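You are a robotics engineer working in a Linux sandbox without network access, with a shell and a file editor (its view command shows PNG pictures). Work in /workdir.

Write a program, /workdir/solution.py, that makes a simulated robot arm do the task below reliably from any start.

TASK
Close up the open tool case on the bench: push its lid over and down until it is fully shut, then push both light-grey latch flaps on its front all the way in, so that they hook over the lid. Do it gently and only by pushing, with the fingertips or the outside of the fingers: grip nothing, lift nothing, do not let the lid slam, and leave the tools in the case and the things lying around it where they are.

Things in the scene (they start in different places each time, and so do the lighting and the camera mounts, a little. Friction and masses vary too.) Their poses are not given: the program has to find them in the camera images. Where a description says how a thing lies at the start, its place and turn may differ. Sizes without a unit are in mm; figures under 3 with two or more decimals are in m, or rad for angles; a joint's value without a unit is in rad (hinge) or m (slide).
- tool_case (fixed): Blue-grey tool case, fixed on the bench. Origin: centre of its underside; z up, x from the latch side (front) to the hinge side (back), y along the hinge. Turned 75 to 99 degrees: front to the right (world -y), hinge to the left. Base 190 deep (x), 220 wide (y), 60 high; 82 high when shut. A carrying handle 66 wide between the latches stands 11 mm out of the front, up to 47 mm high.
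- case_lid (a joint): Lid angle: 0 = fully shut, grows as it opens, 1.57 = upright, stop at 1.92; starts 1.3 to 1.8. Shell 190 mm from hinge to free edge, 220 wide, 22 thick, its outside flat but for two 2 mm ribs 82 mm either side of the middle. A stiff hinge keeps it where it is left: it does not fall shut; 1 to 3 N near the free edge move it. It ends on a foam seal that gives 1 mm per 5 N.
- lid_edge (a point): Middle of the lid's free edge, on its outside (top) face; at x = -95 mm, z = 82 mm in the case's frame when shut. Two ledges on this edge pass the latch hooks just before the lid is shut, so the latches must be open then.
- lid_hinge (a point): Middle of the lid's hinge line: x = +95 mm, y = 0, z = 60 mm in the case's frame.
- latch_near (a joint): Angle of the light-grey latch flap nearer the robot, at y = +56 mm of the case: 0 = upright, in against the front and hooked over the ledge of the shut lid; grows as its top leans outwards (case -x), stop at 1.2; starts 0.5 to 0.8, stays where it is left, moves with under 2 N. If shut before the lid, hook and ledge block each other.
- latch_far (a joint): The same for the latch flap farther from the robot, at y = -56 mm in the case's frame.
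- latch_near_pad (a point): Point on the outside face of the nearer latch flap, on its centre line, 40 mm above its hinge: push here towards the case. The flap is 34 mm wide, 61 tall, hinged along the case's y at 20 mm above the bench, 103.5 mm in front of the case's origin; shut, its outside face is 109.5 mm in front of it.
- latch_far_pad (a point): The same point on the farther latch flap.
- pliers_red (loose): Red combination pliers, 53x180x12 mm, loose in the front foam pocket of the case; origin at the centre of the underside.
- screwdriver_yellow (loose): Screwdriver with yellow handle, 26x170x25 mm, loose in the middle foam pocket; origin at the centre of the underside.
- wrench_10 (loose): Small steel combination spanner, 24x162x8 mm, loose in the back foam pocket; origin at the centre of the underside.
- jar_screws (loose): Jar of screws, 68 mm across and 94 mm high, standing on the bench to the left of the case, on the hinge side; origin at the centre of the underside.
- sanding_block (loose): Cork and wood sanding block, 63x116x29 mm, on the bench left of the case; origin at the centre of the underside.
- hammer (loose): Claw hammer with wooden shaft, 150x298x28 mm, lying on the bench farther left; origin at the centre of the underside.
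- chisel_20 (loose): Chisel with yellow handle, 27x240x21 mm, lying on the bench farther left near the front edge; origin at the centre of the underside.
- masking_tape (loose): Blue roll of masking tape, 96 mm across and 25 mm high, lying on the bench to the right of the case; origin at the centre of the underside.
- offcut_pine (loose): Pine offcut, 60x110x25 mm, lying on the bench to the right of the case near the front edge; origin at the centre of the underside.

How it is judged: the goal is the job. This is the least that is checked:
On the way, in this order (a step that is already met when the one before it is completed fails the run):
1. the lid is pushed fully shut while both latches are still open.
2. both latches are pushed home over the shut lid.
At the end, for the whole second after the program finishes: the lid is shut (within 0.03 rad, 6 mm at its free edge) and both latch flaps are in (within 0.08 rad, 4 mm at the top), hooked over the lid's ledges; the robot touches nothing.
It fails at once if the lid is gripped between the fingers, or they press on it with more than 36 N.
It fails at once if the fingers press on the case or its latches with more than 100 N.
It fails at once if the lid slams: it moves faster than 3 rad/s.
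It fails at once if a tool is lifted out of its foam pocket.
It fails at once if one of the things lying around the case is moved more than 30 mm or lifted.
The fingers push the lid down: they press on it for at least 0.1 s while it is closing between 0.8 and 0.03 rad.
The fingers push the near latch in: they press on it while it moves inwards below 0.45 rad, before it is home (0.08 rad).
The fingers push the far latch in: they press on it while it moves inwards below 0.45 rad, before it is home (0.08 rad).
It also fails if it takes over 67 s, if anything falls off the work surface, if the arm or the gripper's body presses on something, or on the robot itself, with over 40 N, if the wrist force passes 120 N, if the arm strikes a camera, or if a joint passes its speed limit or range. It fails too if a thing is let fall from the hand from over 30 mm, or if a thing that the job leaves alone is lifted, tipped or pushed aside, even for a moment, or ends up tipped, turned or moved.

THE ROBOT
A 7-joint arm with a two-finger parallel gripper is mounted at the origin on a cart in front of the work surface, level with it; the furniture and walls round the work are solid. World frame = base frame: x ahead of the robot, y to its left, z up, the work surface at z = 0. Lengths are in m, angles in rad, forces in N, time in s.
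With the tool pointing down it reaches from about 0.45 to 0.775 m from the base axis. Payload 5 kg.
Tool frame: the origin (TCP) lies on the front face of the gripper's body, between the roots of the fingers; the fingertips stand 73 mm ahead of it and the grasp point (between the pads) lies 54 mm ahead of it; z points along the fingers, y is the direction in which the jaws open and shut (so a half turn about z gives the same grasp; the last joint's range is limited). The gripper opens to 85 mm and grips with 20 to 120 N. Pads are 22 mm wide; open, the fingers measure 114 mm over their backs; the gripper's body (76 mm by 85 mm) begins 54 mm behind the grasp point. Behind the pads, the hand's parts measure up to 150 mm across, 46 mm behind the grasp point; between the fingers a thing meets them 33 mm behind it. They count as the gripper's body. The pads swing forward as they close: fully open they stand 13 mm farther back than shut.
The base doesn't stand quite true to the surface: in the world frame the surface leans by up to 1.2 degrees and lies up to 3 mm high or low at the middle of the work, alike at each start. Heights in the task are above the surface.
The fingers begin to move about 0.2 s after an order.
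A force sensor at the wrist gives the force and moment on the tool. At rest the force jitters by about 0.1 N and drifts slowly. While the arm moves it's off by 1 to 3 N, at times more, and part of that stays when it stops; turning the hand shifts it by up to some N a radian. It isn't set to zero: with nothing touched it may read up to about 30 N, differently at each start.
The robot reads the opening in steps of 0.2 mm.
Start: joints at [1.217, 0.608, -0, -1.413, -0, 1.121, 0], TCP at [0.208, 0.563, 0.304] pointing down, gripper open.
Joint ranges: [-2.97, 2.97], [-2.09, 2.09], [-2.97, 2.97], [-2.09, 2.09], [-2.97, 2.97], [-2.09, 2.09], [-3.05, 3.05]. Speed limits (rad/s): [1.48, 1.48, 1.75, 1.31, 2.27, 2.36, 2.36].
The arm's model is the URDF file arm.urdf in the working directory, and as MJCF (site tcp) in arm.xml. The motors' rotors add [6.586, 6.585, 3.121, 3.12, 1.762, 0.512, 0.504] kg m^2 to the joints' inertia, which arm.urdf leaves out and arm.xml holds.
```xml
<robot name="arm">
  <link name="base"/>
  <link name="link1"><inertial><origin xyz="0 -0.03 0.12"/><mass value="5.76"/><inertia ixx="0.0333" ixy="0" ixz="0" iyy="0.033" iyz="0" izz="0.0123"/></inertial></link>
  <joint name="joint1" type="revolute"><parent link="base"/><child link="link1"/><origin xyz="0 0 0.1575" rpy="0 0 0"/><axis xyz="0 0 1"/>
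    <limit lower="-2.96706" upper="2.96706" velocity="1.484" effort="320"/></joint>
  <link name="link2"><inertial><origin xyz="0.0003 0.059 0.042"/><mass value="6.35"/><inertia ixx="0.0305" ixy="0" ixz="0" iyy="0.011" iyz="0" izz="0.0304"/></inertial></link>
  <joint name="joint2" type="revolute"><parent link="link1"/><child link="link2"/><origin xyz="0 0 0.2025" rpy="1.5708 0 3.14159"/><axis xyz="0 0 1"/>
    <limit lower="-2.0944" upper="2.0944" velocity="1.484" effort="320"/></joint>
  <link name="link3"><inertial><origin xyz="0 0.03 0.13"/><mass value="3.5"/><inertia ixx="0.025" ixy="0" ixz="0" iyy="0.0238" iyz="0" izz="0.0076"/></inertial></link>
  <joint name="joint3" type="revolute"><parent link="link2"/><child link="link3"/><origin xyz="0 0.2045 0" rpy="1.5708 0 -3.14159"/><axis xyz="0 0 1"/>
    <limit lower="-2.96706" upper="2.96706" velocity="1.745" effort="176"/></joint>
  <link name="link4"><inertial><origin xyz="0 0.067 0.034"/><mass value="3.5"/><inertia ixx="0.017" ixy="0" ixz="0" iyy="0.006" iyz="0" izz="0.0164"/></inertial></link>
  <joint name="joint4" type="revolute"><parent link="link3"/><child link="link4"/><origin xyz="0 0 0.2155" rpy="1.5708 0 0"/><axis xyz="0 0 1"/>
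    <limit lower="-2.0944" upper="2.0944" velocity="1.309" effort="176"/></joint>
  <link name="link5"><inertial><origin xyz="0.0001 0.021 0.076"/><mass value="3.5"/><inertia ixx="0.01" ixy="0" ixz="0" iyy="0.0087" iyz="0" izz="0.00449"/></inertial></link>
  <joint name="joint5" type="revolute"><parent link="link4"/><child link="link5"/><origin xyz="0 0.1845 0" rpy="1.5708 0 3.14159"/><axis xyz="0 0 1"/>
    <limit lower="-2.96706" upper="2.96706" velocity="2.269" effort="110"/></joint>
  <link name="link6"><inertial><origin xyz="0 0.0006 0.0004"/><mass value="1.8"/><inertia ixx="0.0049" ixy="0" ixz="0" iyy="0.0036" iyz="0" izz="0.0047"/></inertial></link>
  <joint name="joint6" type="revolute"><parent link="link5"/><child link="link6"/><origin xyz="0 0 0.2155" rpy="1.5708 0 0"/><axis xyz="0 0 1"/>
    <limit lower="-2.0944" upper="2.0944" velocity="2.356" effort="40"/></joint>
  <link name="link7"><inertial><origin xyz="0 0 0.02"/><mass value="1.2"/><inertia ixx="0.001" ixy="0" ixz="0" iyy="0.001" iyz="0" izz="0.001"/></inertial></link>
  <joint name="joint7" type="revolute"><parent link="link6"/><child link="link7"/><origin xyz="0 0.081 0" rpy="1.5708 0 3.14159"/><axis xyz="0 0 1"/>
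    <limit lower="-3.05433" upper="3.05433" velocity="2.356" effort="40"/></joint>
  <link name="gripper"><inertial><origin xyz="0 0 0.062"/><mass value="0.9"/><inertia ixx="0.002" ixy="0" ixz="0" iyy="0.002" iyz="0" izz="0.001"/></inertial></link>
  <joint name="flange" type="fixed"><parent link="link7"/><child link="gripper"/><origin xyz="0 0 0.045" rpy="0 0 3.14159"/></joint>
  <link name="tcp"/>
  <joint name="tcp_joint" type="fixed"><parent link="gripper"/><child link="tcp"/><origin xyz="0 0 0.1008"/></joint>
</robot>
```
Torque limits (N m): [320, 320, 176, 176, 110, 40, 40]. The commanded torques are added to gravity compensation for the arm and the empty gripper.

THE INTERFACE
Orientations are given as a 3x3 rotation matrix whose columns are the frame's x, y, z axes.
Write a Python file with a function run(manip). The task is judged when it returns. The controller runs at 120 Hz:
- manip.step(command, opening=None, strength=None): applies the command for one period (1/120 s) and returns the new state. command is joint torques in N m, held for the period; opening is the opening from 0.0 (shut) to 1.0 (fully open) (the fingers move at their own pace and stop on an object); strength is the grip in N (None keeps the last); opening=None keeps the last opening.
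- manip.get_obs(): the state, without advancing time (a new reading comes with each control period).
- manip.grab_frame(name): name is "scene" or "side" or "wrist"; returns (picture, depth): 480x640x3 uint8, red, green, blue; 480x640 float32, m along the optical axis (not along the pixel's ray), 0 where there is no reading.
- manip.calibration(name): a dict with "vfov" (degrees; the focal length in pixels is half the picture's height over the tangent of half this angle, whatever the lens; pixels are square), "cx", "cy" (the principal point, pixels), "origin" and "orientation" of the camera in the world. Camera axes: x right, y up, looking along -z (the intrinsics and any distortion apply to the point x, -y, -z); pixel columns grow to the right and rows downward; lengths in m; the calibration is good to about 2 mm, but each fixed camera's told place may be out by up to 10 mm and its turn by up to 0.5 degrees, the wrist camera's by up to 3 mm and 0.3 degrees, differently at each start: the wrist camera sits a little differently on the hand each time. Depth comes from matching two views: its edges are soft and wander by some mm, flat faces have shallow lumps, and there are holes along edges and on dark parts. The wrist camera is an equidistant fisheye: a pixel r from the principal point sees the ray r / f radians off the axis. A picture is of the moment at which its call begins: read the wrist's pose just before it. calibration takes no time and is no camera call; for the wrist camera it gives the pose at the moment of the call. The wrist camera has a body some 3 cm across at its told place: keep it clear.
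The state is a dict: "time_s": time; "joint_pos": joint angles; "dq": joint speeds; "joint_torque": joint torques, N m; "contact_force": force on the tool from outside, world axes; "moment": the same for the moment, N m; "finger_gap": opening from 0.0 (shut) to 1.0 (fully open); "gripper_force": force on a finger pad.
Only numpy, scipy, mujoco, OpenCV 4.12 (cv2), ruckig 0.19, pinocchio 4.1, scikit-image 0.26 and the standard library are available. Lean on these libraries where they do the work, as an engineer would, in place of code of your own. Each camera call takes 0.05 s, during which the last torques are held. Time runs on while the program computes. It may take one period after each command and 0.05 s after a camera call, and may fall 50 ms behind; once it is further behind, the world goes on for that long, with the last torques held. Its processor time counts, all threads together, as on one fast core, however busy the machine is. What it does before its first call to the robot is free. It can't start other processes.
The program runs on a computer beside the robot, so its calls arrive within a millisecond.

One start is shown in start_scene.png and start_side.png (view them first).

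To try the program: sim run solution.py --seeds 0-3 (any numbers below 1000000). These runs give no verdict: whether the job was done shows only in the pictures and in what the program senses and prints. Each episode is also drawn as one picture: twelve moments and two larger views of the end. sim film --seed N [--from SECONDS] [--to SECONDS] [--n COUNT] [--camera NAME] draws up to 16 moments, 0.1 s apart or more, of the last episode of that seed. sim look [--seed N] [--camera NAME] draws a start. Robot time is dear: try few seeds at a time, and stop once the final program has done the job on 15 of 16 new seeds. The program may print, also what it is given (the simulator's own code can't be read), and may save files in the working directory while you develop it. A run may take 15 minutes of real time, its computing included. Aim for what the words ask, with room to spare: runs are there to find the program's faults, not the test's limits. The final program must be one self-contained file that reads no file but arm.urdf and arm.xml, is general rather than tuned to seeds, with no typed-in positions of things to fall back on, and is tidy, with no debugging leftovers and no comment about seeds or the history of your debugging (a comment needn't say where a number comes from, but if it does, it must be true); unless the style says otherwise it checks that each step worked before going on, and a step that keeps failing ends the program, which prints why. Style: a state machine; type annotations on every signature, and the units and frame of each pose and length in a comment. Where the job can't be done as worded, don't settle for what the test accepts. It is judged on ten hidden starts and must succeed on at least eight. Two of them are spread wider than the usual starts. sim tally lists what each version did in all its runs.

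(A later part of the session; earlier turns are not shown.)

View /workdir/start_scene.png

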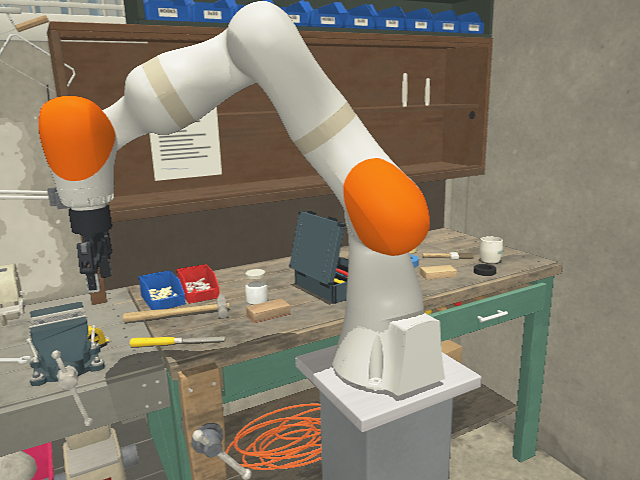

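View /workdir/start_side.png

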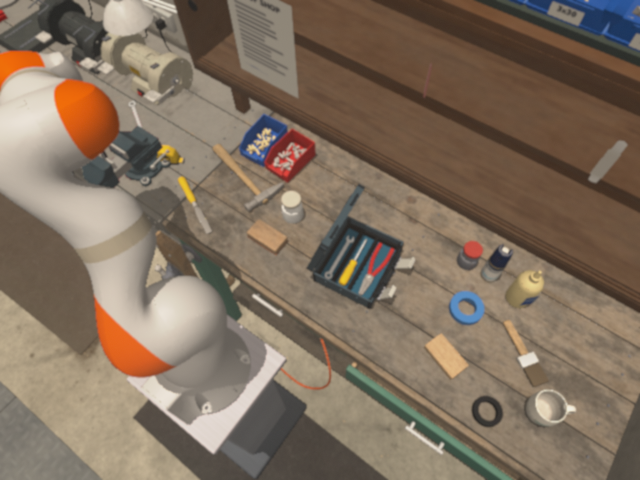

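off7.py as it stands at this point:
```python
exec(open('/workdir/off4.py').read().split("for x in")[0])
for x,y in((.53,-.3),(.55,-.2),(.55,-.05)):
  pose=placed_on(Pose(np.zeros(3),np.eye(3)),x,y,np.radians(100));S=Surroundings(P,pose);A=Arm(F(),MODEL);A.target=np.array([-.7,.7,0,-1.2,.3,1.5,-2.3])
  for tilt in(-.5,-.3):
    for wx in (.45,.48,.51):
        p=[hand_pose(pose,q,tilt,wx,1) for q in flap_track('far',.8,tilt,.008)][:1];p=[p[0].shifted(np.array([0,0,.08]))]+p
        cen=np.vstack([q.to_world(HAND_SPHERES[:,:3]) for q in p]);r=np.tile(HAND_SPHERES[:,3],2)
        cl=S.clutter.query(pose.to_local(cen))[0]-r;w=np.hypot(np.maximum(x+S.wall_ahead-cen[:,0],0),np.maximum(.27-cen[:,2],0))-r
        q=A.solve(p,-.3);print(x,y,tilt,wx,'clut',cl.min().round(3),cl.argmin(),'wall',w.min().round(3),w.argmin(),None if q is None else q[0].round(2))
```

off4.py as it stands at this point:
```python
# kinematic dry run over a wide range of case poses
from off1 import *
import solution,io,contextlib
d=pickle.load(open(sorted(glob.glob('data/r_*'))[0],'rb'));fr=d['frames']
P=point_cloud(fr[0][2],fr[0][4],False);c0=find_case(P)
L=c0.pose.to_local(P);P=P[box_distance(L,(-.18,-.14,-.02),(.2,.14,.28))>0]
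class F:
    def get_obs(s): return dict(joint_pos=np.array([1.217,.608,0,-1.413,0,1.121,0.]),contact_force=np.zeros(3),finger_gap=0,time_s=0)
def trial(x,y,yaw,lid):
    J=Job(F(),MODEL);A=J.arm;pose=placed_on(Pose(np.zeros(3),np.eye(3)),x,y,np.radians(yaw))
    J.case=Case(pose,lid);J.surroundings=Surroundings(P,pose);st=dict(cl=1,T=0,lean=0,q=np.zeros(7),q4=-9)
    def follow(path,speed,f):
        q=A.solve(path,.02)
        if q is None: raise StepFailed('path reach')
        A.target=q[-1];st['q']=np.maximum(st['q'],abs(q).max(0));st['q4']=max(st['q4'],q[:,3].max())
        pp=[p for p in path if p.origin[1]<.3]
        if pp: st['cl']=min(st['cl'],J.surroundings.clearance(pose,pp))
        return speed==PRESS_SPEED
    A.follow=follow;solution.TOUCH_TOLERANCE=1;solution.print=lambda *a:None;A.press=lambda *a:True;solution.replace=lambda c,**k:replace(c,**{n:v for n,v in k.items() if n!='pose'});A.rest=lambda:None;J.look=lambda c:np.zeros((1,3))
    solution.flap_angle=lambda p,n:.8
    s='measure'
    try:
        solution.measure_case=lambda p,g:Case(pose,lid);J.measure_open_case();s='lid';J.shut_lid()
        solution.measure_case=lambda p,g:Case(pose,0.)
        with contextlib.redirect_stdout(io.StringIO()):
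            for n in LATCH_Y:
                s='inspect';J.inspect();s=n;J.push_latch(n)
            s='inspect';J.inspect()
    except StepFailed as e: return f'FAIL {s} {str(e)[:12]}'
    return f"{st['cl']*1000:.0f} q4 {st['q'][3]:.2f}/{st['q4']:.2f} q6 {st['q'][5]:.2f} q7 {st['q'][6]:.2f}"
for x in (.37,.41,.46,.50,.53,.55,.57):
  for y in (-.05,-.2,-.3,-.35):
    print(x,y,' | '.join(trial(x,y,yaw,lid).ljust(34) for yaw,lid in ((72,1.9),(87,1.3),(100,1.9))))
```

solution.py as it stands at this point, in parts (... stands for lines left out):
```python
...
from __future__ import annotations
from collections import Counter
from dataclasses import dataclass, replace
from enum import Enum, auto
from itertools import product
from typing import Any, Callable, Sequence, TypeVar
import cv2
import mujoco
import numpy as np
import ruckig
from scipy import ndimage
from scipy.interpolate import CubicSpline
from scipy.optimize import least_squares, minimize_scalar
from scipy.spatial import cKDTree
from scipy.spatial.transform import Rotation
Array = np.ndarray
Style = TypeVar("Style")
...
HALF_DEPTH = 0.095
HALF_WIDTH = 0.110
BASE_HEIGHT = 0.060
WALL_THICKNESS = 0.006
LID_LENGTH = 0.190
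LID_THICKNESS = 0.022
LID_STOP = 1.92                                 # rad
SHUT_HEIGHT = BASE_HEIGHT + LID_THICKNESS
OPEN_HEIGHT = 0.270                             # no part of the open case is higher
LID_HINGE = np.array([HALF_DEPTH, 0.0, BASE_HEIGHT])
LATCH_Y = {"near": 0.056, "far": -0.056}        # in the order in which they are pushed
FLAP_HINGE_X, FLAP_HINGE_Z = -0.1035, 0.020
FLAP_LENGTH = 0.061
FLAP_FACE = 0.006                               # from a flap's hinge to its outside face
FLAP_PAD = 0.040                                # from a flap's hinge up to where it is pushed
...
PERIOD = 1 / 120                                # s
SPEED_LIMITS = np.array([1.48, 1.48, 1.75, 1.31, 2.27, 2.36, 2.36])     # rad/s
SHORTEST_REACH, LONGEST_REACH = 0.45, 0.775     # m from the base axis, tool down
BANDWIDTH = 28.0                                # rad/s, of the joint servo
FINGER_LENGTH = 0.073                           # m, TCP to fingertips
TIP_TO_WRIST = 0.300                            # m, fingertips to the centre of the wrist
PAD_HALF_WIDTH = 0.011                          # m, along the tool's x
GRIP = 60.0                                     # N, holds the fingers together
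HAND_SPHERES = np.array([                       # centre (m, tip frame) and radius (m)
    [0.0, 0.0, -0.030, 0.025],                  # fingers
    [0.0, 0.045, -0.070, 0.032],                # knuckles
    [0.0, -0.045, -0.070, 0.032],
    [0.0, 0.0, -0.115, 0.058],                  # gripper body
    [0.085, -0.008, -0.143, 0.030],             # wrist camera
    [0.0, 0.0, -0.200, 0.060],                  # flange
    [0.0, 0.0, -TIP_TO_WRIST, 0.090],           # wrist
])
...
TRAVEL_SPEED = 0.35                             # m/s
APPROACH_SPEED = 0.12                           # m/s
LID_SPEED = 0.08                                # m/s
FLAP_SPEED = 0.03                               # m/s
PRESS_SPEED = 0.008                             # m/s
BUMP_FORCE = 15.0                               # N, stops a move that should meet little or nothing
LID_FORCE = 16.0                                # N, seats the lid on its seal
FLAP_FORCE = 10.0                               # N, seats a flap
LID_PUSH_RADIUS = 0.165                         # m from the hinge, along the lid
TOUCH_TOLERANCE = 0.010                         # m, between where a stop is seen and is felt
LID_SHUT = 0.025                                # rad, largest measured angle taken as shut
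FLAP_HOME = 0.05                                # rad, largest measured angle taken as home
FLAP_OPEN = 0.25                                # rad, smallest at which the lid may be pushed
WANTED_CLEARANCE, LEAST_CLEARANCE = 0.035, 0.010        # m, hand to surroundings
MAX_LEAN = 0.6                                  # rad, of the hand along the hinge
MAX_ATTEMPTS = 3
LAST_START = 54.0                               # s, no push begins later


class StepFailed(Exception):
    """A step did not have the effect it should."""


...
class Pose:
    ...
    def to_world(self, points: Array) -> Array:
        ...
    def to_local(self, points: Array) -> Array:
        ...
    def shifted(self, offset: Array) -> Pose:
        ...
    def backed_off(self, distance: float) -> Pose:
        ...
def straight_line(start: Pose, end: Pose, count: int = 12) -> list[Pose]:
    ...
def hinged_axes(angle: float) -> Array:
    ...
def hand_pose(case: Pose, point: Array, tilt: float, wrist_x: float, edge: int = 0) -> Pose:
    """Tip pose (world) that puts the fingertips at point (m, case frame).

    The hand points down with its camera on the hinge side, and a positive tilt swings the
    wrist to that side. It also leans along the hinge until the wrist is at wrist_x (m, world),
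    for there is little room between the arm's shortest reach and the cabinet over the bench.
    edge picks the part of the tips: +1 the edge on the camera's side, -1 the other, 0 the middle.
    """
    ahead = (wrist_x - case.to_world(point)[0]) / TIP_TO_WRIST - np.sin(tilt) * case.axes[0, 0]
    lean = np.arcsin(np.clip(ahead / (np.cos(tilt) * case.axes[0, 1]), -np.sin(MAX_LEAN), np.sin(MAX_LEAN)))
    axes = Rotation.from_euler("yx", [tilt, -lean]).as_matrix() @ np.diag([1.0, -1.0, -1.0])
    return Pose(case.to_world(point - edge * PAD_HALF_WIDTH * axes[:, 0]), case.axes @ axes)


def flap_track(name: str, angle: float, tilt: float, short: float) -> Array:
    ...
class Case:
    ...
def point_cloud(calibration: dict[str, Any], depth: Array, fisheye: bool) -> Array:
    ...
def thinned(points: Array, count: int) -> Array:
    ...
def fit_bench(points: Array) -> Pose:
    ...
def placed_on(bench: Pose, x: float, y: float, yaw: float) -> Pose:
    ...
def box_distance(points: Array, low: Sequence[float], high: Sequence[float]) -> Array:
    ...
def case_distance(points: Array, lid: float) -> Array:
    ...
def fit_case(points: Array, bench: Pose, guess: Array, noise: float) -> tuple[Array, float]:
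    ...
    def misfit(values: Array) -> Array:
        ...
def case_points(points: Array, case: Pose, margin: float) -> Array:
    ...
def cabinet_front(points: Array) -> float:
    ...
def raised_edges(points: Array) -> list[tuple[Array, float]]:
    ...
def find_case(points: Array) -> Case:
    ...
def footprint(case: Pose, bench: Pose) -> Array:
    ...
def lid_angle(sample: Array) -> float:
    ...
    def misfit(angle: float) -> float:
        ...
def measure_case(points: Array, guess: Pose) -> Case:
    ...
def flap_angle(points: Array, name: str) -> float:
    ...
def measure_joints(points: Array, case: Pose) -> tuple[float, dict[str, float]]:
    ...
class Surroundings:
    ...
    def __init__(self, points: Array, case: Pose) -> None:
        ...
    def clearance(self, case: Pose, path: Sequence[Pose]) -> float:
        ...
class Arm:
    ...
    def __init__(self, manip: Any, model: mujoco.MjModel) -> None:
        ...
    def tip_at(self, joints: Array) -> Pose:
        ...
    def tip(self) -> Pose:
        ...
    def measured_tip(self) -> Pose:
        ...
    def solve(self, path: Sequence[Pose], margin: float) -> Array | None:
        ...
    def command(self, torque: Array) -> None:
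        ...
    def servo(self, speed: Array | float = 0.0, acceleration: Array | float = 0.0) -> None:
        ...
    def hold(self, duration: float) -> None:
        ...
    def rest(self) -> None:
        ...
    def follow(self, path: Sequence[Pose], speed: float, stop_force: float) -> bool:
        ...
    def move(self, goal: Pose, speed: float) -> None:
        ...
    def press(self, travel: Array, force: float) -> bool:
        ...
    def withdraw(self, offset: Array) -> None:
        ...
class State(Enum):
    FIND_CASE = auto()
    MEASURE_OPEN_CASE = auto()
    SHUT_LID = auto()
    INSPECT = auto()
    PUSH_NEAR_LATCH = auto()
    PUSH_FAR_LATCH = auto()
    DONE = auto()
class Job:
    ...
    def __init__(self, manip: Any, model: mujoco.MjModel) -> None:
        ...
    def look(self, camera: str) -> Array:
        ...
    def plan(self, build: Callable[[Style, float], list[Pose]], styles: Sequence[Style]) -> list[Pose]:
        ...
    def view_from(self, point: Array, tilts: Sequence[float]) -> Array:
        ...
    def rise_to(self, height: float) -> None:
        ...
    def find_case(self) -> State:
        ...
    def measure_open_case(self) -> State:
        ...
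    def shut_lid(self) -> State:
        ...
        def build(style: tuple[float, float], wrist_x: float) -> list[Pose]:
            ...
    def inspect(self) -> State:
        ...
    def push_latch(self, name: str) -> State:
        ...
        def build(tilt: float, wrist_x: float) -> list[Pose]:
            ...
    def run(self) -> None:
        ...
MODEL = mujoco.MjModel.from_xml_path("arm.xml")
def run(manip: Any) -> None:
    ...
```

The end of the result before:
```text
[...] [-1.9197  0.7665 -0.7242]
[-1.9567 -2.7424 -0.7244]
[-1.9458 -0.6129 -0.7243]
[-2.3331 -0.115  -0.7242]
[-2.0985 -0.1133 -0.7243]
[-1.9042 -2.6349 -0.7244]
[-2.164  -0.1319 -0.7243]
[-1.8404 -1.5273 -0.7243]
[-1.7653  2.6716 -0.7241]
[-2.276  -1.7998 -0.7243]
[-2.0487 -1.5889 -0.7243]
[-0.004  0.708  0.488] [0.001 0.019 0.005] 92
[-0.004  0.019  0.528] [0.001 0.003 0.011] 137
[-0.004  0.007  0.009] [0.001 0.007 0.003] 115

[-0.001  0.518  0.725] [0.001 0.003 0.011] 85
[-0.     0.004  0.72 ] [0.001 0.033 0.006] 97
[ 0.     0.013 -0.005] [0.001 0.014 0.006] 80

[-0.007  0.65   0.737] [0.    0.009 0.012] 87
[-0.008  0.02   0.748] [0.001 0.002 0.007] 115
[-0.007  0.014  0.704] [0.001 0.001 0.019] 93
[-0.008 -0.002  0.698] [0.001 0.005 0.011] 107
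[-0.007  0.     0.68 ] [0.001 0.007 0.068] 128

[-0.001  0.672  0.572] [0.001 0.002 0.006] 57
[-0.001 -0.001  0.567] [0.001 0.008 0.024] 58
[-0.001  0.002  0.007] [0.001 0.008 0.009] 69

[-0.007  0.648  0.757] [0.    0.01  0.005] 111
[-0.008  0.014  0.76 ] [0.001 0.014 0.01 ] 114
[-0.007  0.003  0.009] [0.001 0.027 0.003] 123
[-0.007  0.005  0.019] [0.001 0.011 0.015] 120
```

```bash
cd /workdir; python - <<'E'
s=open('/workdir/solution.py').read()
def rep(a,b,n=1):
    global s
    assert s.count(a)==n,a
    s=s.replace(a,b)
rep('''ahead / (np.cos(tilt) * case.axes[0, 1])''','ahead / case.axes[0, 1]')
rep('''from_euler("yx", [tilt, -lean])''','''from_euler("xy", [-lean, tilt])''')
rep("until the wrist is at wrist_x","to bring the wrist near wrist_x")
open('/workdir/solution.py','w').write(s)
s=open('/workdir/off4.py').read()
s=s.replace("solution.measure_case=lambda p,g:Case(pose,0.)","solution.measure_joints=lambda p,g:(0.,dict(near=.8,far=.8))")
open('/workdir/off4.py','w').write(s)
E
OMP_NUM_THREADS=1 python off4.py; python off7.py
```

```text
0.37 -0.05 98 q4 2.04/-1.26 q6 1.66 q7 2.55   | 78 q4 2.04/-1.26 q6 1.61 q7 2.70   | 58 q4 1.98/-1.26 q6 1.88 q7 2.77  
0.37 -0.2 118 q4 2.01/-1.26 q6 1.42 q7 2.63  | 99 q4 1.99/-1.23 q6 1.49 q7 2.76   | 58 q4 2.01/-1.14 q6 1.69 q7 2.81  
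0.37 -0.3 98 q4 2.01/-1.03 q6 1.50 q7 2.61   | 99 q4 1.98/-0.83 q6 1.62 q7 2.75   | 58 q4 2.02/-0.73 q6 1.75 q7 2.84  
0.37 -0.35 98 q4 2.01/-0.79 q6 1.60 q7 2.60   | 99 q4 1.98/-0.52 q6 1.75 q7 2.75   | 58 q4 2.04/-0.44 q6 1.90 q7 2.84  
0.41 -0.05 93 q4 2.04/-1.26 q6 1.61 q7 2.48   | 97 q4 1.98/-1.26 q6 1.50 q7 2.70   | 46 q4 2.00/-1.26 q6 1.78 q7 2.72  
0.41 -0.2 93 q4 1.97/-1.26 q6 1.40 q7 2.57   | 97 q4 2.01/-1.12 q6 1.50 q7 2.70   | 46 q4 2.04/-1.01 q6 1.59 q7 2.76  
0.41 -0.3 93 q4 1.97/-0.93 q6 1.51 q7 2.56   | 97 q4 2.02/-0.68 q6 1.66 q7 2.70   | 46 q4 1.99/-0.53 q6 1.82 q7 2.79  
0.41 -0.35 93 q4 1.98/-0.66 q6 1.64 q7 2.55   | 119 q4 2.03/-0.48 q6 1.80 q7 2.70  | 63 q4 2.00/-0.42 q6 1.90 q7 2.79  
0.46 -0.05 43 q4 2.04/-1.23 q6 1.63 q7 2.51   | 47 q4 1.98/-1.26 q6 1.43 q7 2.62   | 41 q4 1.97/-1.26 q6 1.68 q7 2.69  
0.46 -0.2 43 q4 2.00/-1.19 q6 1.42 q7 2.50   | 47 q4 2.03/-0.95 q6 1.52 q7 2.64   | 41 q4 1.99/-0.97 q6 1.63 q7 2.70  
0.46 -0.3 43 q4 2.01/-0.77 q6 1.56 q7 2.49   | 62 q4 1.98/-0.51 q6 1.72 q7 2.64   | 41 q4 2.02/-0.45 q6 1.88 q7 2.72  
0.46 -0.35 43 q4 2.02/-0.42 q6 1.73 q7 2.48   | 85 q4 1.99/-0.48 q6 1.83 q7 2.63   | 61 q4 2.03/-0.43 q6 1.86 q7 2.82  
0.5 -0.05 48 q4 1.98/-1.20 q6 1.66 q7 2.44   | 37 q4 1.93/-1.26 q6 1.45 q7 2.56   | 31 q4 1.90/-1.26 q6 1.65 q7 2.74  
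0.5 -0.2 48 q4 2.03/-1.07 q6 1.44 q7 2.44   | 37 q4 1.98/-0.92 q6 1.55 q7 2.58   | 31 q4 1.96/-0.92 q6 1.62 q7 2.70  
0.5 -0.3 48 q4 1.97/-0.60 q6 1.62 q7 2.43   | 50 q4 2.01/-0.46 q6 1.80 q7 2.58   | 36 q4 1.99/-0.40 q6 1.82 q7 2.85  
0.5 -0.35 48 q4 1.98/-0.45 q6 1.71 q7 2.43   | 51 q4 2.03/-0.45 q6 1.78 q7 2.61   | 36 q4 2.00/-0.41 q6 1.88 q7 2.90  
0.53 -0.05 35 q4 1.94/-1.24 q6 1.59 q7 2.39   | 36 q4 1.90/-1.26 q6 1.40 q7 2.52   | 23 q4 1.95/-1.22 q6 1.67 q7 2.91  
0.53 -0.2 35 q4 1.99/-0.97 q6 1.43 q7 2.40   | 36 q4 1.95/-0.92 q6 1.59 q7 2.54   | 26 q4 2.00/-0.94 q6 1.49 q7 2.95  
0.53 -0.3 35 q4 2.02/-0.43 q6 1.69 q7 2.39   | 36 q4 1.98/-0.47 q6 1.80 q7 2.59   | 12 q4 2.03/-0.45 q6 1.73 q7 2.87  
0.53 -0.35 35 q4 2.03/-0.41 q6 1.76 q7 2.38   | 36 q4 2.00/-0.44 q6 1.83 q7 2.72   | 17 q4 2.04/-0.43 q6 1.70 q7 2.88  
0.55 -0.05 33 q4 1.97/-1.26 q6 1.43 q7 2.36   | 28 q4 1.94/-1.26 q6 1.47 q7 2.61   | 10 q4 2.02/-1.26 q6 1.52 q7 2.88  
0.55 -0.2 33 q4 1.96/-0.97 q6 1.45 q7 2.37   | 30 q4 2.00/-1.03 q6 1.44 q7 2.68   | 12 q4 1.99/-0.91 q6 1.48 q7 2.95  
0.55 -0.3 33 q4 2.00/-0.43 q6 1.64 q7 2.36   | 33 q4 2.02/-0.56 q6 1.69 q7 2.81   | FAIL far no way of ho             
0.55 -0.35 29 q4 2.01/-0.40 q6 1.81 q7 2.35   | 29 q4 2.04/-0.42 q6 1.71 q7 2.87   | FAIL far no way of ho             
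0.57 -0.05 14 q4 1.96/-1.26 q6 1.43 q7 2.32   | 22 q4 1.98/-1.26 q6 1.42 q7 2.83   | FAIL inspect no way of ho         
0.57 -0.2 14 q4 1.99/-0.97 q6 1.45 q7 2.34   | 25 q4 2.03/-1.01 q6 1.44 q7 2.90   | FAIL inspect no way of ho         
0.57 -0.3 14 q4 2.02/-0.66 q6 1.67 q7 2.34   | 16 q4 1.98/-0.52 q6 1.70 q7 2.77   | FAIL inspect no way of ho         
0.57 -0.35 14 q4 2.03/-0.42 q6 1.76 q7 2.41   | 11 q4 1.99/-0.41 q6 1.68 q7 2.82   | FAIL inspect no way of ho         
0.53 -0.3 -0.5 0.45 clut 0.012 8 wall 0.048 3 [-0.91  1.26  0.   -0.7   0.77  1.38 -2.73]
0.53 -0.3 -0.5 0.48 clut 0.009 8 wall 0.044 3 [-0.91  1.28  0.   -0.66  0.74  1.41 -2.71]
0.53 -0.3 -0.5 0.51 clut -0.0 8 wall 0.031 3 [-0.88  1.35  0.   -0.46  0.64  1.53 -2.6 ]
0.53 -0.3 -0.3 0.45 clut 0.016 8 wall 0.042 1 [-0.89  1.12  0.   -0.93  0.74  1.14 -2.88]
0.53 -0.3 -0.3 0.48 clut 0.011 8 wall 0.037 3 [-0.87  1.14  0.   -0.86  0.66  1.18 -2.8 ]
0.53 -0.3 -0.3 0.51 clut 0.003 8 wall 0.024 3 [-0.84  1.18  0.   -0.74  0.53  1.28 -2.69]
0.55 -0.2 -0.5 0.45 clut 0.018 8 wall 0.033 3 [-0.81  1.09  0.   -1.06  0.84  1.18 -2.81]
0.55 -0.2 -0.5 0.48 clut 0.018 8 wall 0.033 3 [-0.81  1.09  0.   -1.06  0.84  1.18 -2.81]
0.55 -0.2 -0.5 0.51 clut 0.014 8 wall 0.025 3 [-0.79  1.11  0.   -0.99  0.76  1.23 -2.73]
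0.55 -0.2 -0.3 0.45 clut 0.029 8 wall 0.029 3 [-0.77  0.98  0.   -1.22  0.82  0.96 -2.92]
0.55 -0.2 -0.3 0.48 clut 0.029 8 wall 0.029 3 [-0.77  0.98  0.   -1.22  0.82  0.96 -2.92]
0.55 -0.2 -0.3 0.51 clut 0.024 8 wall 0.017 3 [-0.74  1.    0.   -1.13  0.67  1.03 -2.78]
0.55 -0.05 -0.5 0.45 clut 0.036 1 wall 0.033 3 [-0.63  0.9   0.   -1.47  1.    0.94 -2.91]
0.55 -0.05 -0.5 0.48 clut 0.036 1 wall 0.033 3 [-0.63  0.9   0.   -1.47  1.    0.94 -2.91]
0.55 -0.05 -0.5 0.51 clut 0.031 1 wall 0.025 3 [-0.62  0.91  0.   -1.41  0.9   0.98 -2.81]
0.55 -0.05 -0.3 0.45 clut 0.044 1 wall 0.029 3 [-0.58  0.81  0.   -1.58  1.    0.74 -3.  ]
0.55 -0.05 -0.3 0.48 clut 0.044 1 wall 0.029 3 [-0.58  0.81  0.   -1.58  1.    0.74 -3.  ]
0.55 -0.05 -0.3 0.51 clut 0.038 1 wall 0.017 3 [-0.56  0.83  0.   -1.49  0.8   0.79 -2.8 ]
```

```bash
cd /workdir; sed -i 's/^LAST_START = 54.0 /LAST_START = 52.0 /' solution.py; awk 'length>110' solution.py; sed -n '1,150p;395,640p' solution.py
```

```text
"""Shut the tool case's lid and push both latches home, with the closed fingertips.

The side camera finds the case and what stands around it; the wrist camera measures
the case from close by, before and after every push. Each push ends on a force.

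Units are m, rad, N and s throughout. Frames:
  world  the robot's base: x ahead, y left, z up.
  case   centre of the case's underside: x from latches to hinge, y along the hinge, z up.
  tip    the tool's axes, with the origin between the ends of the closed fingers.
"""
from __future__ import annotations

from collections import Counter
from dataclasses import dataclass, replace
from enum import Enum, auto
from itertools import product
from typing import Any, Callable, Sequence, TypeVar

import cv2
import mujoco
import numpy as np
import ruckig
from scipy import ndimage
from scipy.interpolate import CubicSpline
from scipy.optimize import least_squares, minimize_scalar
from scipy.spatial import cKDTree
from scipy.spatial.transform import Rotation

Array = np.ndarray
Style = TypeVar("Style")

# The case, m, in the case frame.
HALF_DEPTH = 0.095
HALF_WIDTH = 0.110
BASE_HEIGHT = 0.060
WALL_THICKNESS = 0.006
LID_LENGTH = 0.190
LID_THICKNESS = 0.022
LID_STOP = 1.92                                 # rad
SHUT_HEIGHT = BASE_HEIGHT + LID_THICKNESS
OPEN_HEIGHT = 0.270                             # no part of the open case is higher
LID_HINGE = np.array([HALF_DEPTH, 0.0, BASE_HEIGHT])
LATCH_Y = {"near": 0.056, "far": -0.056}        # in the order in which they are pushed
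FLAP_HINGE_X, FLAP_HINGE_Z = -0.1035, 0.020
FLAP_LENGTH = 0.061
FLAP_FACE = 0.006                               # from a flap's hinge to its outside face
FLAP_PAD = 0.040                                # from a flap's hinge up to where it is pushed

# The robot.
PERIOD = 1 / 120                                # s
SPEED_LIMITS = np.array([1.48, 1.48, 1.75, 1.31, 2.27, 2.36, 2.36])     # rad/s
SHORTEST_REACH, LONGEST_REACH = 0.45, 0.775     # m from the base axis, tool down
BANDWIDTH = 28.0                                # rad/s, of the joint servo
FINGER_LENGTH = 0.073                           # m, TCP to fingertips
TIP_TO_WRIST = 0.300                            # m, fingertips to the centre of the wrist
PAD_HALF_WIDTH = 0.011                          # m, along the tool's x
GRIP = 60.0                                     # N, holds the fingers together
HAND_SPHERES = np.array([                       # centre (m, tip frame) and radius (m)
    [0.0, 0.0, -0.030, 0.025],                  # fingers
    [0.0, 0.045, -0.070, 0.032],                # knuckles
    [0.0, -0.045, -0.070, 0.032],
    [0.0, 0.0, -0.115, 0.058],                  # gripper body
    [0.085, -0.008, -0.143, 0.030],             # wrist camera
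    [0.0, 0.0, -0.200, 0.060],                  # flange
    [0.0, 0.0, -TIP_TO_WRIST, 0.090],           # wrist
])

# How the job is done.
TRAVEL_SPEED = 0.35                             # m/s
APPROACH_SPEED = 0.12                           # m/s
LID_SPEED = 0.08                                # m/s
FLAP_SPEED = 0.03                               # m/s
PRESS_SPEED = 0.008                             # m/s
BUMP_FORCE = 15.0                               # N, stops a move that should meet little or nothing
LID_FORCE = 16.0                                # N, seats the lid on its seal
FLAP_FORCE = 10.0                               # N, seats a flap
LID_PUSH_RADIUS = 0.165                         # m from the hinge, along the lid
TOUCH_TOLERANCE = 0.010                         # m, between where a stop is seen and is felt
LID_SHUT = 0.025                                # rad, largest measured angle taken as shut
FLAP_HOME = 0.05                                # rad, largest measured angle taken as home
FLAP_OPEN = 0.25                                # rad, smallest at which the lid may be pushed
WANTED_CLEARANCE, LEAST_CLEARANCE = 0.035, 0.010        # m, hand to surroundings
MAX_LEAN = 0.6                                  # rad, of the hand along the hinge
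MAX_ATTEMPTS = 3
LAST_START = 52.0                               # s, no push begins later


class StepFailed(Exception):
    """A step did not have the effect it should."""


# ---------------------------------------------------------------------------- geometry

@dataclass(frozen=True)
class Pose:
    """A frame in the world: origin in m, and its axes as the columns of a matrix."""
    origin: Array
    axes: Array

    def to_world(self, points: Array) -> Array:
        return points @ self.axes.T + self.origin

    def to_local(self, points: Array) -> Array:
        return (points - self.origin) @ self.axes

    def shifted(self, offset: Array) -> Pose:
        """The same axes, moved by offset (m, world)."""
        return Pose(self.origin + offset, self.axes)

    def backed_off(self, distance: float) -> Pose:
        """The same axes, moved back by distance (m) along the frame's own z."""
        return self.shifted(-distance * self.axes[:, 2])


def straight_line(start: Pose, end: Pose, count: int = 12) -> list[Pose]:
    """Evenly spaced poses (world) from start to end, both included."""
    turn = Rotation.from_matrix(end.axes @ start.axes.T).as_rotvec()
    return [Pose(start.origin + s * (end.origin - start.origin),
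                 Rotation.from_rotvec(s * turn).as_matrix() @ start.axes)
            for s in np.linspace(0.0, 1.0, count)]


def hinged_axes(angle: float) -> Array:
    """Axes (case frame) of the lid at this angle: x towards its hinge, z out of its top."""
    c, s = np.cos(angle), np.sin(angle)
    return np.array([[c, 0.0, s], [0.0, 1.0, 0.0], [-s, 0.0, c]])


def hand_pose(case: Pose, point: Array, tilt: float, wrist_x: float, edge: int = 0) -> Pose:
    """Tip pose (world) that puts the fingertips at point (m, case frame).

    The hand points down with its camera on the hinge side, and a positive tilt swings the
    wrist to that side. It also leans along the hinge to bring the wrist near wrist_x (m, world),
    for there is little room between the arm's shortest reach and the cabinet over the bench.
    edge picks the part of the tips: +1 the edge on the camera's side, -1 the other, 0 the middle.
    """
    ahead = (wrist_x - case.to_world(point)[0]) / TIP_TO_WRIST - np.sin(tilt) * case.axes[0, 0]
    lean = np.arcsin(np.clip(ahead / case.axes[0, 1], -np.sin(MAX_LEAN), np.sin(MAX_LEAN)))
    axes = Rotation.from_euler("xy", [-lean, tilt]).as_matrix() @ np.diag([1.0, -1.0, -1.0])
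    return Pose(case.to_world(point - edge * PAD_HALF_WIDTH * axes[:, 0]), case.axes @ axes)


def flap_track(name: str, angle: float, tilt: float, short: float) -> Array:
    """Points (m, case frame) for the tips' leading edge to swing in a flap that stands at angle.

    They begin clear of the flap, stay well below its top as that rises, and end short (m)
    of its pad point when home. While the flap leans more than the fingers do (tilt), its top
    rests on the side of the pads.
    """
    angles = np.linspace(angle, 0.0, 20)
        self.target = self.state["joint_pos"].copy()    # rad
        self.force = self.state["contact_force"].copy()  # N, world, smoothed
        self.force_zero = self.force.copy()

    def tip_at(self, joints: Array) -> Pose:
        """Tip pose (world) at these joint angles."""
        self.data.qpos[:] = joints
        mujoco.mj_kinematics(self.model, self.data)
        mujoco.mj_comPos(self.model, self.data)
        tcp = self.data.site("tcp")
        return Pose(tcp.xpos.copy(), tcp.xmat.reshape(3, 3).copy()).backed_off(-FINGER_LENGTH)

    def tip(self) -> Pose:
        """Tip pose (world) that the servo is holding."""
        return self.tip_at(self.target)

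    def measured_tip(self) -> Pose:
        """Tip pose (world) by the joint encoders; under load it is a little off the held one."""
        return self.tip_at(self.state["joint_pos"])

    def solve(self, path: Sequence[Pose], margin: float) -> Array | None:
        """Joint angles for each tip pose (world), margin (rad) inside the ranges, or None.

        The third joint is left alone, which keeps the elbow up.
        """
        joints, solved = self.target.copy(), []
        jacobian = np.zeros((6, 7))
        for goal in path:
            for _ in range(40):
                tip = self.tip_at(joints)
                error = np.r_[goal.origin - tip.origin,
                              Rotation.from_matrix(goal.axes @ tip.axes.T).as_rotvec()]
                if np.linalg.norm(error) < 1e-6:
                    break
                mujoco.mj_jac(self.model, self.data, jacobian[:3], jacobian[3:], tip.origin,
                              self.model.site("tcp").bodyid[0])
                jacobian[:, 2] = 0.0
                change = jacobian.T @ np.linalg.solve(jacobian @ jacobian.T + 1e-6 * np.eye(6), error)
                joints = joints + change / max(1.0, abs(change).max() / 0.3)
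            else:
                return None
            elbow_bent = joints[3] < -4 * margin
            if not elbow_bent or np.any(abs(joints) > self.model.jnt_range[:, 1] - margin):
                return None
            solved.append(joints)
        return np.array(solved)

    def command(self, torque: Array) -> None:
        """Apply torque (N m) for one period, with the fingers shut."""
        self.state = self.manip.step(torque, 0.0, GRIP)
        self.force += 0.4 * (self.state["contact_force"] - self.force)

    def servo(self, speed: Array | float = 0.0, acceleration: Array | float = 0.0) -> None:
        """Track the target for one period, given its speed (rad/s) and acceleration (rad/s^2)."""
        self.state = self.manip.get_obs()
        self.tip_at(self.state["joint_pos"])
        self.data.qvel[:] = self.state["dq"]
        self.data.qacc[:] = (acceleration + 1.8 * BANDWIDTH * (speed - self.data.qvel)
                             + BANDWIDTH ** 2 * (self.target - self.data.qpos))
        torque = np.zeros(7)
        mujoco.mj_comVel(self.model, self.data)
        mujoco.mj_rne(self.model, self.data, 1, torque)
        self.command(torque + self.model.dof_armature * self.data.qacc)

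    def hold(self, duration: float) -> None:
        for _ in range(round(duration / PERIOD)):
            self.servo()

    def rest(self) -> None:
        """Settle in free air, zero the force, and leave no torque on while the program computes."""
        self.hold(0.2)
        self.force_zero = self.force.copy()
        self.command(np.zeros(7))

    def follow(self, path: Sequence[Pose], speed: float, stop_force: float) -> bool:
        """Follow tip poses (world), which begin where the tip is, at up to speed (m/s).

        Returns True if a force of stop_force (N) ended the move early.
        """
        joints = self.solve(path, margin=0.02)
        if joints is None:
            raise StepFailed("a move is out of the arm's reach")
        knots = np.linspace(0.0, 1.0, len(path))
        spline = CubicSpline(knots, joints)
        length = np.linalg.norm(np.diff([pose.origin for pose in path], axis=0), axis=1).sum()
        duration = max(length / speed, np.max(abs(spline(knots, 1)) / (0.55 * SPEED_LIMITS)), 0.1)
        ramp = np.clip(length / duration / 0.7, 0.15, 0.5)      # s to reach full speed
        limits = ruckig.InputParameter(1)
        limits.current_position, limits.target_position = [0.0], [1.0]
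        limits.max_velocity = [1 / duration]
        limits.max_acceleration = [1 / duration / ramp]
        limits.max_jerk = [3 / duration / ramp ** 2]
        timing = ruckig.Trajectory(1)
        ruckig.Ruckig(1).calculate(limits, timing)
        for time in np.arange(0.0, timing.duration + PERIOD, PERIOD):
            (s,), (rate,), (change,) = timing.at_time(min(time, timing.duration))
            self.target = spline(s)
            self.servo(spline(s, 1) * rate, spline(s, 2) * rate ** 2 + spline(s, 1) * change)
            if np.linalg.norm(self.force - self.force_zero) > stop_force:
                self.hold(0.25)
                return True
        self.hold(0.05)
        return False

    def move(self, goal: Pose, speed: float) -> None:
        """Move the tip to goal (world) at up to speed (m/s), through free air.

        The way is straight, or arched upwards where a line would pass too near the shoulder.
        """
        start = self.tip()
        line = straight_line(start, goal)
        for arch in (0.0, 0.04, 0.08, 0.12, 0.16):      # m
            path = [pose.shifted(np.array([0.0, 0.0, arch * np.sin(phase)]))
                    for pose, phase in zip(line, np.linspace(0.0, np.pi, len(line)))]
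            if self.solve(path, margin=0.05) is not None:
                break
        if self.follow(path, speed, BUMP_FORCE):
            way_back = start.origin - self.tip().origin
            self.withdraw(way_back * 0.03 / max(np.linalg.norm(way_back), 0.03))
            raise StepFailed("the hand met something on its way")

    def press(self, travel: Array, force: float) -> bool:
        """Creep by up to travel (m, world); returns True if force (N) was reached."""
        start = self.tip()
        return self.follow(straight_line(start, start.shifted(travel), 4), PRESS_SPEED, force)

    def withdraw(self, offset: Array) -> None:
        """Move by offset (m, world) away from whatever the tips are pressing on."""
        start = self.tip()
        limit = np.linalg.norm(self.force - self.force_zero) + BUMP_FORCE
        if self.follow(straight_line(start, start.shifted(offset), 4), APPROACH_SPEED, limit):
            raise StepFailed("the hand met something while drawing back")


# ----------------------------------------------------------------------------- the job

class State(Enum):
    FIND_CASE = auto()
    MEASURE_OPEN_CASE = auto()
    SHUT_LID = auto()
    INSPECT = auto()
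    PUSH_NEAR_LATCH = auto()
    PUSH_FAR_LATCH = auto()
    DONE = auto()


class Job:
    """The state machine. Each state's method does its work and returns the next state."""
    case: Case
    surroundings: Surroundings

    def __init__(self, manip: Any, model: mujoco.MjModel) -> None:
        self.manip = manip
        self.arm = Arm(manip, model)
        self.flaps: dict[str, float] = {}       # rad, as last measured

    def look(self, camera: str) -> Array:
        """Points (m, world) that a camera sees, with the arm at rest."""
        self.arm.rest()
        calibration = self.manip.calibration(camera)
        _, depth = self.manip.grab_frame(camera)
        return point_cloud(calibration, depth, fisheye=camera == "wrist")

    def plan(self, build: Callable[[Style, float], list[Pose]], styles: Sequence[Style]) -> list[Pose]:
        """The tip poses (world) of build(style, wrist_x) that are in reach and keep the hand clear.

        Clearance counts most; after that, earlier styles and less lean are preferred.
        """
        options = []
        wrist_places = self.case.pose.origin[0] + np.arange(-0.12, 0.10, 0.015)     # m, world x
        for (rank, style), wrist_x in product(enumerate(styles), wrist_places):
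            path = build(style, wrist_x)
            lean = max(abs(pose.axes[:, 2] @ self.case.pose.axes[:, 1]) for pose in path)
            lacking = max(WANTED_CLEARANCE - self.surroundings.clearance(self.case.pose, path), 0.0)
            if lacking <= WANTED_CLEARANCE - LEAST_CLEARANCE:
                options.append((100 * lacking + lean + 0.2 * rank, path))
        for _, path in sorted(options, key=lambda option: option[0]):
            if self.arm.solve(path, margin=0.1) is not None:
                return path
        raise StepFailed("no way of holding the hand is both in reach and clear of the surroundings")

    def view_from(self, point: Array, tilts: Sequence[float]) -> Array:
        """Points (m, world) that the wrist camera sees with the tips at point (m, case frame)."""
        pose, = self.plan(lambda tilt, wrist_x: [hand_pose(self.case.pose, point, tilt, wrist_x)], tilts)
        self.arm.move(pose, TRAVEL_SPEED)
        return self.look("wrist")

    def rise_to(self, height: float) -> None:
        """Take the tips straight up to height (m, case frame), unless they are there already."""
        tip = self.arm.tip()
        rise = height - self.case.pose.to_local(tip.origin)[2]
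        if rise > 0.005:
            self.arm.move(tip.shifted(rise * self.case.pose.axes[:, 2]), TRAVEL_SPEED)

    def find_case(self) -> State:
        points = self.look("side")
        self.case = find_case(points)
        self.surroundings = Surroundings(points, self.case.pose)
        return State.MEASURE_OPEN_CASE

    def measure_open_case(self) -> State:
        viewpoint = np.array([-0.06, 0.0, OPEN_HEIGHT + 0.07])      # m, case frame
        self.rise_to(viewpoint[2])
        self.case = measure_case(self.view_from(viewpoint, (-0.4, -0.3, -0.2)), self.case.pose)
        x, y, _ = self.case.pose.origin
        print(f"{self.arm.state['time_s']:.1f} s: case at ({x:.3f}, {y:.3f}) m, lid {self.case.lid:.2f} rad")
        if self.arm.state["finger_gap"] > 0.05:
            raise StepFailed("the fingers have not shut")
        return State.SHUT_LID

    def shut_lid(self) -> State:
        """Come down behind the lid, sweep it along its arc, and press it onto the seal."""
        frame, up = self.case.pose, self.case.pose.axes[:, 2]
        nearly_shut = 0.09                      # rad

        def build(style: tuple[float, float], wrist_x: float) -> list[Pose]:
            tilt_share, y = style               # the hand's tilt over the lid's angle; m, case frame
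            touch = np.array([-LID_PUSH_RADIUS, y, LID_THICKNESS])      # m, lid frame
            arc = [hand_pose(frame, LID_HINGE + hinged_axes(angle) @ touch, tilt_share * angle, wrist_x, -1)
                   for angle in np.linspace(max(self.case.lid, 0.0) + 0.15, nearly_shut, 12)]
            return [arc[0].backed_off(0.12), *arc, arc[-1].shifted(-0.025 * up)]

        above, *arc, _ = self.plan(build, ((0.35, 0.0), (0.35, 0.05), (0.28, 0.0), (0.28, 0.05)))
        self.rise_to(frame.to_local(above.origin)[2])
        self.arm.move(above, TRAVEL_SPEED)
        self.arm.move(arc[0], APPROACH_SPEED)
        self.arm.rest()
        blocked = self.arm.follow(arc, LID_SPEED, BUMP_FORCE)
        if blocked:
            self.arm.withdraw(-0.05 * self.arm.tip().axes[:, 2])
            raise StepFailed("the lid was blocked on its way down")
        self.arm.withdraw(0.003 * up)
        self.arm.rest()
        seated = self.arm.press(-(nearly_shut * LID_PUSH_RADIUS + 0.018) * up, LID_FORCE)
        height_error = frame.to_local(self.arm.measured_tip().origin)[2] - SHUT_HEIGHT
        self.arm.withdraw(0.05 * up)
        if not seated or abs(height_error) > TOUCH_TOLERANCE:
            raise StepFailed("the lid's seal was not felt where it should be")
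        # Touch gives the case's height better than the camera does, and the flaps need it.
        self.case = replace(self.case, pose=frame.shifted(height_error * up))
        return State.INSPECT

    def inspect(self) -> State:
        """Measure the lid and both latches from above the front, and choose what is left to do."""
        viewpoint = np.array([-0.17, 0.0, 0.2])     # m, case frame
        self.rise_to(SHUT_HEIGHT + 0.035)
```

```bash
cd /workdir; sed -i 's/or abs(height_error) > TOUCH_TOLERANCE/or height_error > TOUCH_TOLERANCE/; s/# m, between where a stop is seen and is felt/# m, how much sooner than seen a stop may be felt/; s/# s, no push begins later/# s, no step but an inspection begins later/' solution.py; sim run solution.py --seeds 100-103
```

```text
seed 100: ran (36.83 s, 0.24 s of it while the program computed)
  peaks (forces smoothed over 0.04 s; joint_speed as a share of its limit): {'wrist_N': 15.36, 'joint_speed': 0.55}
  printed:
    6.0 s: case at (0.532, -0.126) m, lid 1.56 rad
    19.0 s: lid -0.001, near latch 0.617, far latch 0.484 rad
    27.2 s: lid -0.001, near latch 0.011, far latch 0.497 rad
    35.3 s: lid -0.002, near latch 0.014, far latch -0.007 rad
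    Done: the lid is shut and both latches are home.
seed 101: ran (37.73 s, 0.23 s of it while the program computed)
  peaks (forces smoothed over 0.04 s; joint_speed as a share of its limit): {'wrist_N': 15.75, 'joint_speed': 0.55}
  printed:
    6.1 s: case at (0.503, -0.128) m, lid 1.50 rad
    19.3 s: lid -0.004, near latch 0.578, far latch 0.653 rad
    27.6 s: lid -0.004, near latch 0.010, far latch 0.676 rad
    36.2 s: lid -0.004, near latch 0.018, far latch 0.006 rad
    Done: the lid is shut and both latches are home.
seed 102: ran (36.33 s, 0.26 s of it while the program computed)
  peaks (forces smoothed over 0.04 s; joint_speed as a share of its limit): {'wrist_N': 15.64, 'joint_speed': 0.55}
  printed:
    6.0 s: case at (0.510, -0.109) m, lid 1.77 rad
    19.4 s: lid -0.003, near latch 0.500, far latch 0.625 rad
    26.9 s: lid -0.003, near latch -0.002, far latch 0.637 rad
    34.8 s: lid -0.003, near latch -0.010, far latch -0.006 rad
    Done: the lid is shut and both latches are home.
seed 103: ran (38.87 s, 0.11 s of it while the program computed)
  peaks (forces smoothed over 0.04 s; joint_speed as a share of its limit): {'wrist_N': 15.56, 'joint_speed': 0.53}
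  printed:
    6.6 s: case at (0.402, -0.284) m, lid 1.43 rad
    20.4 s: lid -0.004, near latch 0.476, far latch 0.721 rad
    28.5 s: lid -0.005, near latch 0.016, far latch 0.760 rad
    37.3 s: lid -0.004, near latch 0.006, far latch -0.008 rad
    Done: the lid is shut and both latches are home.
seed 100 drawn, picture: /workdir/pics/film_13_100.png
seed 101 drawn, picture: /workdir/pics/film_13_101.png
seed 102 drawn, picture: /workdir/pics/film_13_102.png
seed 103 drawn, picture: /workdir/pics/film_13_103.png
4 run
```

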